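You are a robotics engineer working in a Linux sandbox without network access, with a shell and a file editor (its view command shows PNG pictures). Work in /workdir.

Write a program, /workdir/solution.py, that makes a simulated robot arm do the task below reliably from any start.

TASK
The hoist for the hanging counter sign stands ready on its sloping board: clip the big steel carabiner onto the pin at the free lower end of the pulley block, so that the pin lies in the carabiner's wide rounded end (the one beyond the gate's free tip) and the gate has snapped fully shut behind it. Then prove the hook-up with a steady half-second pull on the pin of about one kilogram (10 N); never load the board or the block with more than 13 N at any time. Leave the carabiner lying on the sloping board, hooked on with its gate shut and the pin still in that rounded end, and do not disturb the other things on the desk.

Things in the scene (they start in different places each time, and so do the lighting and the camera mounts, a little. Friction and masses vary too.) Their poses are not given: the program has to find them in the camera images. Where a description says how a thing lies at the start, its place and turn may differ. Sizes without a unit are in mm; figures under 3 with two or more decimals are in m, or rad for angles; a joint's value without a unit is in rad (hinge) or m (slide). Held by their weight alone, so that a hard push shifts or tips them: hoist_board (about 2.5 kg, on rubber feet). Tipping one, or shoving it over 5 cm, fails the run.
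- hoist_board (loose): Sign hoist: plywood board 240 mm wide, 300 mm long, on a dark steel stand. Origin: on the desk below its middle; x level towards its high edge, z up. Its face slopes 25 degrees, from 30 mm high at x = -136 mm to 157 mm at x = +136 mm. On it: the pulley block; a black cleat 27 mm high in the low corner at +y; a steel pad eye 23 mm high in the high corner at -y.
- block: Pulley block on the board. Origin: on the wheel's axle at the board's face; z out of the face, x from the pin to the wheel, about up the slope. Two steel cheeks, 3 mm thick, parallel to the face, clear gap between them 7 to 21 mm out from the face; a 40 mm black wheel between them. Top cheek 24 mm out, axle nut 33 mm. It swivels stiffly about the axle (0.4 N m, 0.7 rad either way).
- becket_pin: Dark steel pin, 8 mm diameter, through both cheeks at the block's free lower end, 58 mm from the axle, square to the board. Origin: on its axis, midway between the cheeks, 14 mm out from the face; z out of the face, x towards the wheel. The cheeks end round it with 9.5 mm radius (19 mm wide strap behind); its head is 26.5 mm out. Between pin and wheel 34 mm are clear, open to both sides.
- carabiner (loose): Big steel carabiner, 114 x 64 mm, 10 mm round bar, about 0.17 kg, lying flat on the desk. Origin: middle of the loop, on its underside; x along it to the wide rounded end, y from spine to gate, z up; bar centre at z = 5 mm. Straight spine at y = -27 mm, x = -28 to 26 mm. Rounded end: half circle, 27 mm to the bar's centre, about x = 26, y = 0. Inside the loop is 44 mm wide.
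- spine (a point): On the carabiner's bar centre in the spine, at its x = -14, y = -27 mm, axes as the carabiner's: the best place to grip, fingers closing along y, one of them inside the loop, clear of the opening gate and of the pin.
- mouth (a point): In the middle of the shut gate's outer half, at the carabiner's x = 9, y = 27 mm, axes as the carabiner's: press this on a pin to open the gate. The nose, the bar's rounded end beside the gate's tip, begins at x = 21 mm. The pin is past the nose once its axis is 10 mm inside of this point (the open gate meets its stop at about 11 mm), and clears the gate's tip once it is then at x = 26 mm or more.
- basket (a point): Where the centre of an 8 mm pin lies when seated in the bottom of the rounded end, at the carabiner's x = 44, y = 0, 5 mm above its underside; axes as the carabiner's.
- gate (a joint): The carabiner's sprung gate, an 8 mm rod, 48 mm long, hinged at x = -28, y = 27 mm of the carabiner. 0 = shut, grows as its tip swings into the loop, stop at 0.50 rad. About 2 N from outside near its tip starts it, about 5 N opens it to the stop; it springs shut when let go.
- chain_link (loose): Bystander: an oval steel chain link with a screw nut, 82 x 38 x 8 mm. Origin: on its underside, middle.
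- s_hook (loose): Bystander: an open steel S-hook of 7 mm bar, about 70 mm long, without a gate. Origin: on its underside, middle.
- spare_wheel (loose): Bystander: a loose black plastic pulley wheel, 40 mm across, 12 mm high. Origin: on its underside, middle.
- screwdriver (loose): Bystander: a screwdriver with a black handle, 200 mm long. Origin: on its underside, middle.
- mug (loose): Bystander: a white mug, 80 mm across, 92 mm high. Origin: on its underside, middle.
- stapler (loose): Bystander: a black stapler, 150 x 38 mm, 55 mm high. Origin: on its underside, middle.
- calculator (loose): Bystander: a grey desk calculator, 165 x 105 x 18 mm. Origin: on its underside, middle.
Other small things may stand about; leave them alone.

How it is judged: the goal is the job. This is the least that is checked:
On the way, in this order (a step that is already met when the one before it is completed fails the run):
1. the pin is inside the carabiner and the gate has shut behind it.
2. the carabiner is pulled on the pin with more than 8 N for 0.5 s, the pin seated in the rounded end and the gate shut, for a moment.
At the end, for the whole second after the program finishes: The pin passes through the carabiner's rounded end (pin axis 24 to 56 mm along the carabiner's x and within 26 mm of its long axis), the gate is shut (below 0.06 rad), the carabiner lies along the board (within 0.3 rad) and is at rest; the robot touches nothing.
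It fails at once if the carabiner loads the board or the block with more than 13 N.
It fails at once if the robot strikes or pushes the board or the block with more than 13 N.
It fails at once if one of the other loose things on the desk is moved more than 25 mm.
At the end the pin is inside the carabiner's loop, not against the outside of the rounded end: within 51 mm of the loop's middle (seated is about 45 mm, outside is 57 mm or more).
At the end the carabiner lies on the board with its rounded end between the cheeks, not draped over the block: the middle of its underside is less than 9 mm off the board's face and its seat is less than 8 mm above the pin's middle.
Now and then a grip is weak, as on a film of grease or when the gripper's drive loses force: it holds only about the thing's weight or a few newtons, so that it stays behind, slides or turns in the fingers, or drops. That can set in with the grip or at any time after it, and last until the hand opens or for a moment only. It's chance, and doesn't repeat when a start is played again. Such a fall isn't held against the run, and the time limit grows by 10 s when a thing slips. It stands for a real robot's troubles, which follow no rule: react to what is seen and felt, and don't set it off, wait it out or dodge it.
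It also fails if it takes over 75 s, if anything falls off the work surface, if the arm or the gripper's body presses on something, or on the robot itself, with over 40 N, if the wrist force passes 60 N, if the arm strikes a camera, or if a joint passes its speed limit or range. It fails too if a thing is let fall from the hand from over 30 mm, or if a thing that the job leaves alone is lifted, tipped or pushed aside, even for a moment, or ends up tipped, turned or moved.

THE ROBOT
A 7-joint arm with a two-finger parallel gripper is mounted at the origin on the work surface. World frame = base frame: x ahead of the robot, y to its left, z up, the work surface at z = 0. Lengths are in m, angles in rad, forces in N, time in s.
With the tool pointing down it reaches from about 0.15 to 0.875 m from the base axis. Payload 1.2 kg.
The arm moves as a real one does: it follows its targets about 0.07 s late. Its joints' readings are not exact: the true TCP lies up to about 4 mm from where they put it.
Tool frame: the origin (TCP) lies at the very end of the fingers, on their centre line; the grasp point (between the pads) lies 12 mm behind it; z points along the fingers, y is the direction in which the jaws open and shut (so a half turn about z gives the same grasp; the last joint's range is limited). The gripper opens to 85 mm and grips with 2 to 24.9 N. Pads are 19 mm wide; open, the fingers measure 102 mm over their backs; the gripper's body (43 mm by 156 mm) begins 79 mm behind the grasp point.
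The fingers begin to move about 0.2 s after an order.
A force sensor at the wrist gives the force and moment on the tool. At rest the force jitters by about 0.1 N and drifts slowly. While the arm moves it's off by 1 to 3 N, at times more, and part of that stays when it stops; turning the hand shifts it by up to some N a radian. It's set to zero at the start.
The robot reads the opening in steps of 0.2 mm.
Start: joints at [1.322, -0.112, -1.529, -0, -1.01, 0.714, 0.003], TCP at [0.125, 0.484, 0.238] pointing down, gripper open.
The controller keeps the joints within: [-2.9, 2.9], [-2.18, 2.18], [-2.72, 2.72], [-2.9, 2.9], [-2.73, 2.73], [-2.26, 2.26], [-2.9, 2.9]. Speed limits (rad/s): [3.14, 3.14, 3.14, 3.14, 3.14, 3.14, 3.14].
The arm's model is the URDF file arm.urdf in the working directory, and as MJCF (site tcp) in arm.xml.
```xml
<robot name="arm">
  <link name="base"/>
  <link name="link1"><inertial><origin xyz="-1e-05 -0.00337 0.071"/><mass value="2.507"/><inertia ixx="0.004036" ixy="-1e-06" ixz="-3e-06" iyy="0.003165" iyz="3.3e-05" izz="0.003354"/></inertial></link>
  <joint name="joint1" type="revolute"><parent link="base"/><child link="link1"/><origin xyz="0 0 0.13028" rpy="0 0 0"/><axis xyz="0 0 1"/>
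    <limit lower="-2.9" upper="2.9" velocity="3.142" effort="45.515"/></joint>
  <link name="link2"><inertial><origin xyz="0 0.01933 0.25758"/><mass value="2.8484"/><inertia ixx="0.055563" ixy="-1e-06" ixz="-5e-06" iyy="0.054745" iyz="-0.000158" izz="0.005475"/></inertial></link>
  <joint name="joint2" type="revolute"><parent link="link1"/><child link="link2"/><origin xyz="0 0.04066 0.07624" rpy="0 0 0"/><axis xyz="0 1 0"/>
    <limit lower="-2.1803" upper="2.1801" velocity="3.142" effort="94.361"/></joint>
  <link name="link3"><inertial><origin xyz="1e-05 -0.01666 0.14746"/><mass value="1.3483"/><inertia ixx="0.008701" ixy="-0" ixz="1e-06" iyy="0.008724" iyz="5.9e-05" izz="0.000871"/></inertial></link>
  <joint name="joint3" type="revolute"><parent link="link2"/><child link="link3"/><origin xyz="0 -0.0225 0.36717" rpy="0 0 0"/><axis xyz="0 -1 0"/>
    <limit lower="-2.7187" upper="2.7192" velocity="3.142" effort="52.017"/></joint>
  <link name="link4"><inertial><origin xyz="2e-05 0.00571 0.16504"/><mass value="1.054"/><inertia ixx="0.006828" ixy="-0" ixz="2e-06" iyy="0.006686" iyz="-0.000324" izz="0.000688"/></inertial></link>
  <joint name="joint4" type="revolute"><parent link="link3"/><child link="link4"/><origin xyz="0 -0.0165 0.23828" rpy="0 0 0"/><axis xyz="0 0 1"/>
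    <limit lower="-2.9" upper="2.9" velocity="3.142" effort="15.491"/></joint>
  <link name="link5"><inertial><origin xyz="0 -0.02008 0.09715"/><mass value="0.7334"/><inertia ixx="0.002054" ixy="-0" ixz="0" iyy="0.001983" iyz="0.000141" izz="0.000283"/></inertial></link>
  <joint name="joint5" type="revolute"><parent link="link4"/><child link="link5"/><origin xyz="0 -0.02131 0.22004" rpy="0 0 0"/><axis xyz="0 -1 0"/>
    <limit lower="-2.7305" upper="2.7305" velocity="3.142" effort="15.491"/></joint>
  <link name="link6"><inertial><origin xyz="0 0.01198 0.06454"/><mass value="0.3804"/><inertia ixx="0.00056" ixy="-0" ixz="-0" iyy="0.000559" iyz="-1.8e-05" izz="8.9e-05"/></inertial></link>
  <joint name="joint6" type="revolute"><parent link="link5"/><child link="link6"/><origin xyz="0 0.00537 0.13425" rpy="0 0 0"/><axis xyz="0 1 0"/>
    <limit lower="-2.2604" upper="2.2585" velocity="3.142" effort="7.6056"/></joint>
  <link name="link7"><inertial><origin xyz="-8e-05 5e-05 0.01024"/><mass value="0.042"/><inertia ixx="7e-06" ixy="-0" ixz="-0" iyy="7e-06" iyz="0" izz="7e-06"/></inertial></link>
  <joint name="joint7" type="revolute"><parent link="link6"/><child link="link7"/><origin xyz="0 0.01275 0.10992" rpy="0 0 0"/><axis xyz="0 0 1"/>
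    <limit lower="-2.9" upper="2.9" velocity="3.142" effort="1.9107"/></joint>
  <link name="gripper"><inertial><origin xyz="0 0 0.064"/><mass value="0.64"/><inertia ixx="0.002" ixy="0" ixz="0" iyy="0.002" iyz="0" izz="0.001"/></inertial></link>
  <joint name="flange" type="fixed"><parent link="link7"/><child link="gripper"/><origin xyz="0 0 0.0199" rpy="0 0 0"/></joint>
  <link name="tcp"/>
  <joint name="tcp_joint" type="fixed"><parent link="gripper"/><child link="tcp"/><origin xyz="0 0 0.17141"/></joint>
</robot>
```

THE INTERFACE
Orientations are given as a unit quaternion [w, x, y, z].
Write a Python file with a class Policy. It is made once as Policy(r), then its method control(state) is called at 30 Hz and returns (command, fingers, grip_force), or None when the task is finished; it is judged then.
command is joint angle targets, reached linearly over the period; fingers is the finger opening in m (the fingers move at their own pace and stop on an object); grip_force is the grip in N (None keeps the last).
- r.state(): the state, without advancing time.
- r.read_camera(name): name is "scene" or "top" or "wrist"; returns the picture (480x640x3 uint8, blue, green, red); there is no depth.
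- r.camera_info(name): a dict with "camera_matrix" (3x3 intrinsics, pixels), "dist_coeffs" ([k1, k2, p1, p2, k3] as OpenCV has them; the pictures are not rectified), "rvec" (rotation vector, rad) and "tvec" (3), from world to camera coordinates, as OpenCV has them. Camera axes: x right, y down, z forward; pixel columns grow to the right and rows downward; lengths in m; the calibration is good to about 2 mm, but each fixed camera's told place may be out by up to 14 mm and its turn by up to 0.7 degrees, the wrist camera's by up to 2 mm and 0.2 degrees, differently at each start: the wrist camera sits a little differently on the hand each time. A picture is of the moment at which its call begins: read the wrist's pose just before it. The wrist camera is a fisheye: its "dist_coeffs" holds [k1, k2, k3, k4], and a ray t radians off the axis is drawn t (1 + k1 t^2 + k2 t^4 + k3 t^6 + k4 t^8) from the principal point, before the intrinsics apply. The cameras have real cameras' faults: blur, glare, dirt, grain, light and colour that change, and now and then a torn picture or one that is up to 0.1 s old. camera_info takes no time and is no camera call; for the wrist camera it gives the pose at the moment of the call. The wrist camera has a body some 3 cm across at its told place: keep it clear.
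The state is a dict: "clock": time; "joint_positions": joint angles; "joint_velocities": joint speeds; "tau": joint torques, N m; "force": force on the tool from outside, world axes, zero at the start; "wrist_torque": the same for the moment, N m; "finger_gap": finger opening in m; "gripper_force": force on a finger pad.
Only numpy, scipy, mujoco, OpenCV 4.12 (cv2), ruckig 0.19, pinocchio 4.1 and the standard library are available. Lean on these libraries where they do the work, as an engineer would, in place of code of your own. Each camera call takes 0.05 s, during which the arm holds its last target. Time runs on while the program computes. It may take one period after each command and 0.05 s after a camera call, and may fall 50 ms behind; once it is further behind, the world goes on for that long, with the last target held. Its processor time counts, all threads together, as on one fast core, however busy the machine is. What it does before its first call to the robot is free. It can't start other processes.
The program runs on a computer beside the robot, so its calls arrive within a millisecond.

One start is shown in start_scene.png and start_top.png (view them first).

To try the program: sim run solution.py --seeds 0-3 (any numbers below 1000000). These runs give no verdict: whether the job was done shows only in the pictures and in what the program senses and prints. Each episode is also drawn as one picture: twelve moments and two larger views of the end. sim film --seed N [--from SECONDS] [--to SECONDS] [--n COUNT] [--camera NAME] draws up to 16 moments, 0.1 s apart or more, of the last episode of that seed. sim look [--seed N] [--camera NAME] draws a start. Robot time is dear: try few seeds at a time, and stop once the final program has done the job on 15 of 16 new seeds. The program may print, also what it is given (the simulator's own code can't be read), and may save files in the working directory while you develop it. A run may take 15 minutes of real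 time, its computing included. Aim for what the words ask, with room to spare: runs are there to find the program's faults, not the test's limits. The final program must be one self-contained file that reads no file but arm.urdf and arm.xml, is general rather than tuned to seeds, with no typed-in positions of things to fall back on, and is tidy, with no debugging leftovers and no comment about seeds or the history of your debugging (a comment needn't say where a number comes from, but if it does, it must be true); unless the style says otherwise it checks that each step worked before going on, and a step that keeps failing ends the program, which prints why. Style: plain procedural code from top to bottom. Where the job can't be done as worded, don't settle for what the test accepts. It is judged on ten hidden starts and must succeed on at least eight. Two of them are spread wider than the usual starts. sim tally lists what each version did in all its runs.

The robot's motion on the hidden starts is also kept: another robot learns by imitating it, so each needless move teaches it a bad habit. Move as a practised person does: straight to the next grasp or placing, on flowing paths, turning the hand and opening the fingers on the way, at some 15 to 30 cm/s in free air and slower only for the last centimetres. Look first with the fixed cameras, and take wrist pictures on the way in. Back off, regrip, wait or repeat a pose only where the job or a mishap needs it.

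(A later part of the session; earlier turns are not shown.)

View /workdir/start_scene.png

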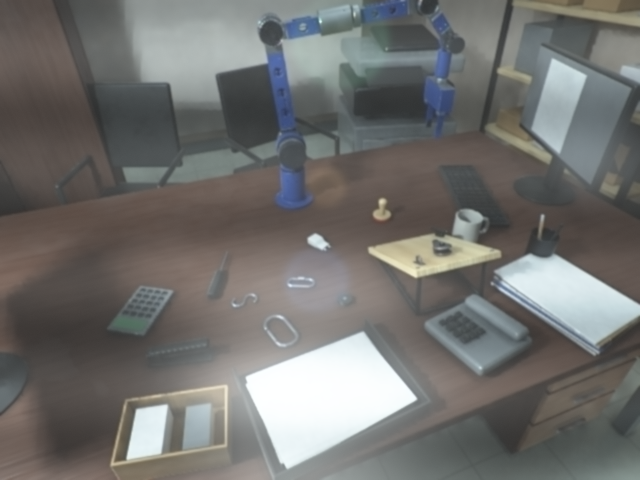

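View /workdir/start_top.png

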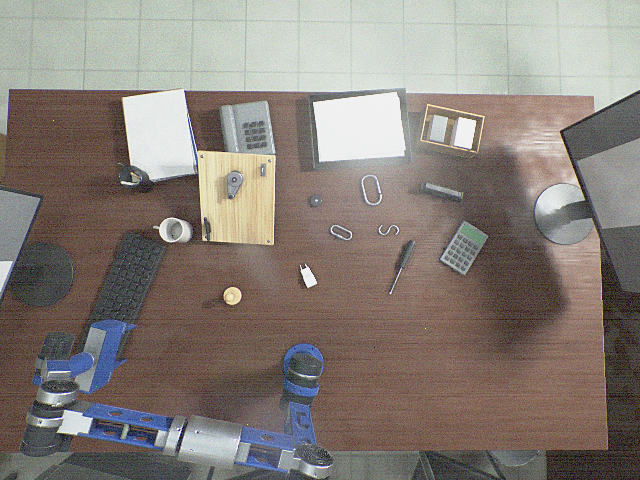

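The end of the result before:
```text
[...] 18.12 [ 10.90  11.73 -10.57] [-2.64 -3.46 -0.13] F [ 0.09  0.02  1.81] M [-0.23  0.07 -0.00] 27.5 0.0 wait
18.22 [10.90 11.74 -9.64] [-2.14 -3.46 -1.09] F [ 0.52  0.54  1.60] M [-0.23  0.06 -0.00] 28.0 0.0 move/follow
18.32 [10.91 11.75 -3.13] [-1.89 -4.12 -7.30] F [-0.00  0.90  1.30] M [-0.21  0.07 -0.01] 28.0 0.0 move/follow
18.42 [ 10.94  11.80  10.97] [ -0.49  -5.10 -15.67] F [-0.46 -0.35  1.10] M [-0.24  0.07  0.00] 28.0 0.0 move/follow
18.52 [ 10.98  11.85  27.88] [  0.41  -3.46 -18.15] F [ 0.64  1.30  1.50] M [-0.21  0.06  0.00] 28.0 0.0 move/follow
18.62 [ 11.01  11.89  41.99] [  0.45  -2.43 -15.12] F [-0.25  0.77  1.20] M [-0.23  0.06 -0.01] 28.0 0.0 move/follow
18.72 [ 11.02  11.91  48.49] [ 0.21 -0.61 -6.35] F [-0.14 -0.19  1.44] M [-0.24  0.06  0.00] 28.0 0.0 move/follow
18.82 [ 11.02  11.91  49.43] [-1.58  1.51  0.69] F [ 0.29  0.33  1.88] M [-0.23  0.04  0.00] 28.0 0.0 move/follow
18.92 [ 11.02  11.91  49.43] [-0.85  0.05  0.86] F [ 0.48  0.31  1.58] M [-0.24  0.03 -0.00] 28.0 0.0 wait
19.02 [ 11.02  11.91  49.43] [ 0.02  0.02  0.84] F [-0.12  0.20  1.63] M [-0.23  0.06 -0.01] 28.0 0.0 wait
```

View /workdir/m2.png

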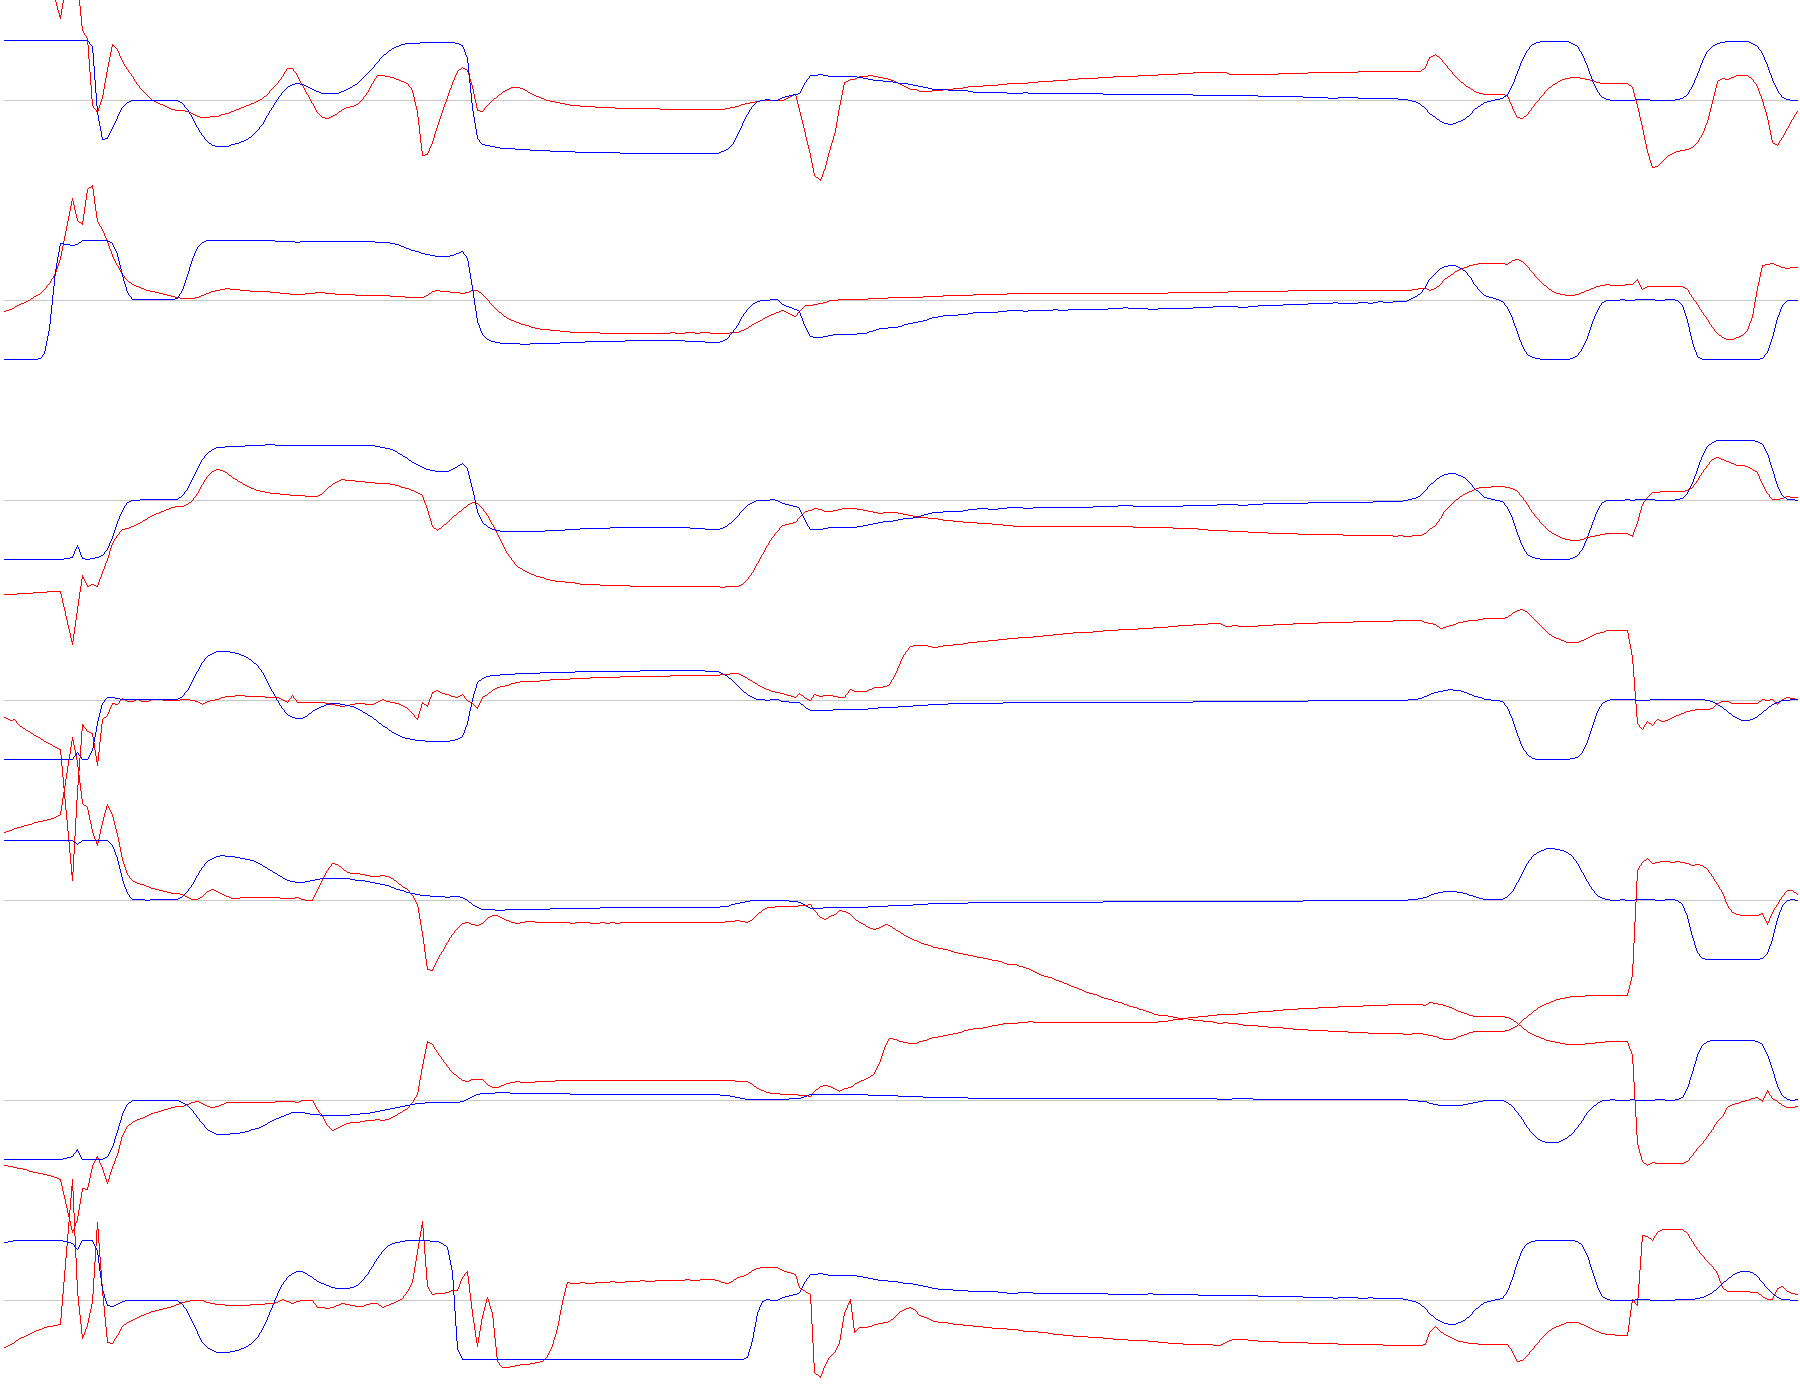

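```bash
cd /workdir; cat solution.py > dev/p2.py; cat >> dev/p2.py <<'E'
CFG=[0,0,0]
def tick(arm,row=None):
    if row is not None:
        arm.row=np.array(row);arm.joints=joints_for(hand_pose(row),arm.joints,2)
    arm.hist=getattr(arm,'hist',[arm.joints]*3)[-2:]+[arm.joints]
    yield arm.joints+arm.lead+CFG[2]*getattr(arm,'e',0),arm.opening,GRIP
    arm.e=e=np.clip(arm.hist[0]-arm.state['joint_positions'],-.01,.01)
    arm.lead=arm.lead+CFG[1]*(CFG[0]*e-arm.lead)
    arm.err.append(hand_at(arm.hist[0])[:3,:3].T@(hand_at(arm.state['joint_positions'])[:3,3]-hand_at(arm.hist[0])[:3,3]))
def do_job(arm):
    arm.err=[];held=held_pose(True);pin=pose((.5,.18,.22))@pose(turn=(0,-SLOPE,0))
    way = np.array([(8,55,1),(11, 44, 1), (11.5, 35, 1), (12.3, 26, 1), (16, 16, 1), (26, 11, .95), (31, 7, .8), (34, 3, .5), (37, 0.5, .2), (40, 0, 0)])
    rows=np.array([on_pin(pin,held,x,y,a*.75) for x,y,a in way]);rows[0,:3]+=.006*pin[:3,2]
    rows=CubicSpline(np.arange(len(rows)),rows,bc_type='natural')(np.linspace(0,len(rows)-1,200))
    for c,w in(((0,.2,0),.8),((0,.2,0),.3),((2.5,.08,0),.8),((2.5,.08,.4),.8),((4,.06,.5),.8),((1.5,.15,.3),.8),((2.5,.08,.4),.45)):
        CFG[:]=0,.2,0
        yield from move(arm,shifted(rows[0],(0,-.02,.03)),.25);yield from move(arm,rows[0],.2)
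        CFG[:]=c;yield from wait(arm,.25);arm.err=[]
        yield from follow(arm,timed(rows,.03,w,.15));n=len(arm.err);yield from wait(arm,.6)
        e=np.array(arm.err)*1e3;print(c,w,n,'max',abs(e).max(0).round(1),'rms',np.sqrt((e*e).mean(0)).round(2),'end',e[n+5].round(1),e[-1].round(1),'z',e[::6,2].round(1).tolist())
E
sim run dev/p2.py --seeds 3
```

View /workdir/pics/film_9_3.png

```text
seed 3: ran (44.4 s)
  peaks (forces smoothed over 0.04 s; joint_speed as a share of its limit): {'wrist_N': 1.71, 'joint_speed': 0.43}
  printed:
    (0, 0.2, 0) 0.8 100 max [2.6 4.8 2.6] rms [1.07 2.49 1.52] end [0.9 0.7 0.6] [ 0.2 -0.   0.1] z [-0.1, -0.7, -2.6, -1.1, -0.3, 0.0, 0.0, 0.0, -0.0, 0.3, 1.4, 2.4, 2.4, 2.4, 2.4, 2.4, 2.3, 1.0, 0.3, 0.1]
    (0, 0.2, 0) 0.3 139 max [1.5 3.5 2.6] rms [0.93 1.3  0.95] end [ 0.1 -0.5  0. ] [ 0.  -0.4 -0. ] z [-0.0, -0.7, -2.6, -1.1, -0.3, 0.0, 0.0, -0.0, -0.0, 0.2, 1.3, 1.4, 1.1, 1.0, 1.0, 1.0, 1.0, 1.0, 1.0, 1.0, 1.0, 1.0, 1.0, 0.3, 0.0, -0.0, -0.0]
    (2.5, 0.08, 0) 0.8 100 max [2.6 2.9 1.9] rms [0.89 1.18 0.66] end [-0.2 -1.1 -0.6] [-0.7  0.8 -0.3] z [-0.2, -0.9, -1.0, 0.9, -0.1, 0.1, 0.3, -0.3, 0.0, 0.4, 1.4, 0.8, 0.6, 0.7, 0.6, 0.6, 0.6, -0.7, -0.4, -0.3]
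    (2.5, 0.08, 0.4) 0.8 100 max [2.6 2.9 1.5] rms [1.04 0.96 0.52] end [-0.5  0.8 -0.1] [ 0.3 -1.8 -0.4] z [-0.2, -0.9, -0.4, -0.0, 0.2, 0.1, 0.2, -0.3, 0.5, -0.1, 1.4, 0.5, 0.5, 0.5, 0.5, 0.5, 0.5, -0.2, -0.0, -0.3]
    (4, 0.06, 0.5) 0.8 100 max [3.4 3.6 1.2] rms [1.51 1.53 0.47] end [ 0.  -1.3 -0.5] [ 0.4 -2.4 -0.6] z [-0.4, -0.6, 0.1, 0.2, -0.3, 0.4, 0.1, -0.5, 0.4, 0.2, 0.7, 0.9, 0.0, 0.3, 0.8, 0.1, 0.1, 0.0, -0.5, -0.2]
    (1.5, 0.15, 0.3) 0.8 100 max [3.  3.6 1.7] rms [1.16 1.37 0.6 ] end [-0.4  1.6  0.2] [-0.7  2.3  0.3] z [-0.2, -0.9, -0.5, -0.1, -0.0, 0.2, -0.0, -0.1, 0.2, 0.0, 1.7, 0.4, 1.0, 0.4, 1.0, 0.5, 0.8, 0.0, -0.1, 0.0]
    (2.5, 0.08, 0.4) 0.45 117 max [3.  3.2 1.6] rms [1.14 1.33 0.5 ] end [-0.5  0.9 -0. ] [-0.7  1.5  0.1] z [-0.3, -0.8, -0.1, -0.1, 0.1, 0.3, -0.1, -0.1, 0.2, -0.0, 1.6, 0.2, 0.5, 0.5, 0.2, 0.8, 0.1, 0.6, 0.5, 0.0, 0.1, -0.5, 0.2]
seed 3 drawn, picture: /workdir/pics/film_10_3.png
1 run
```

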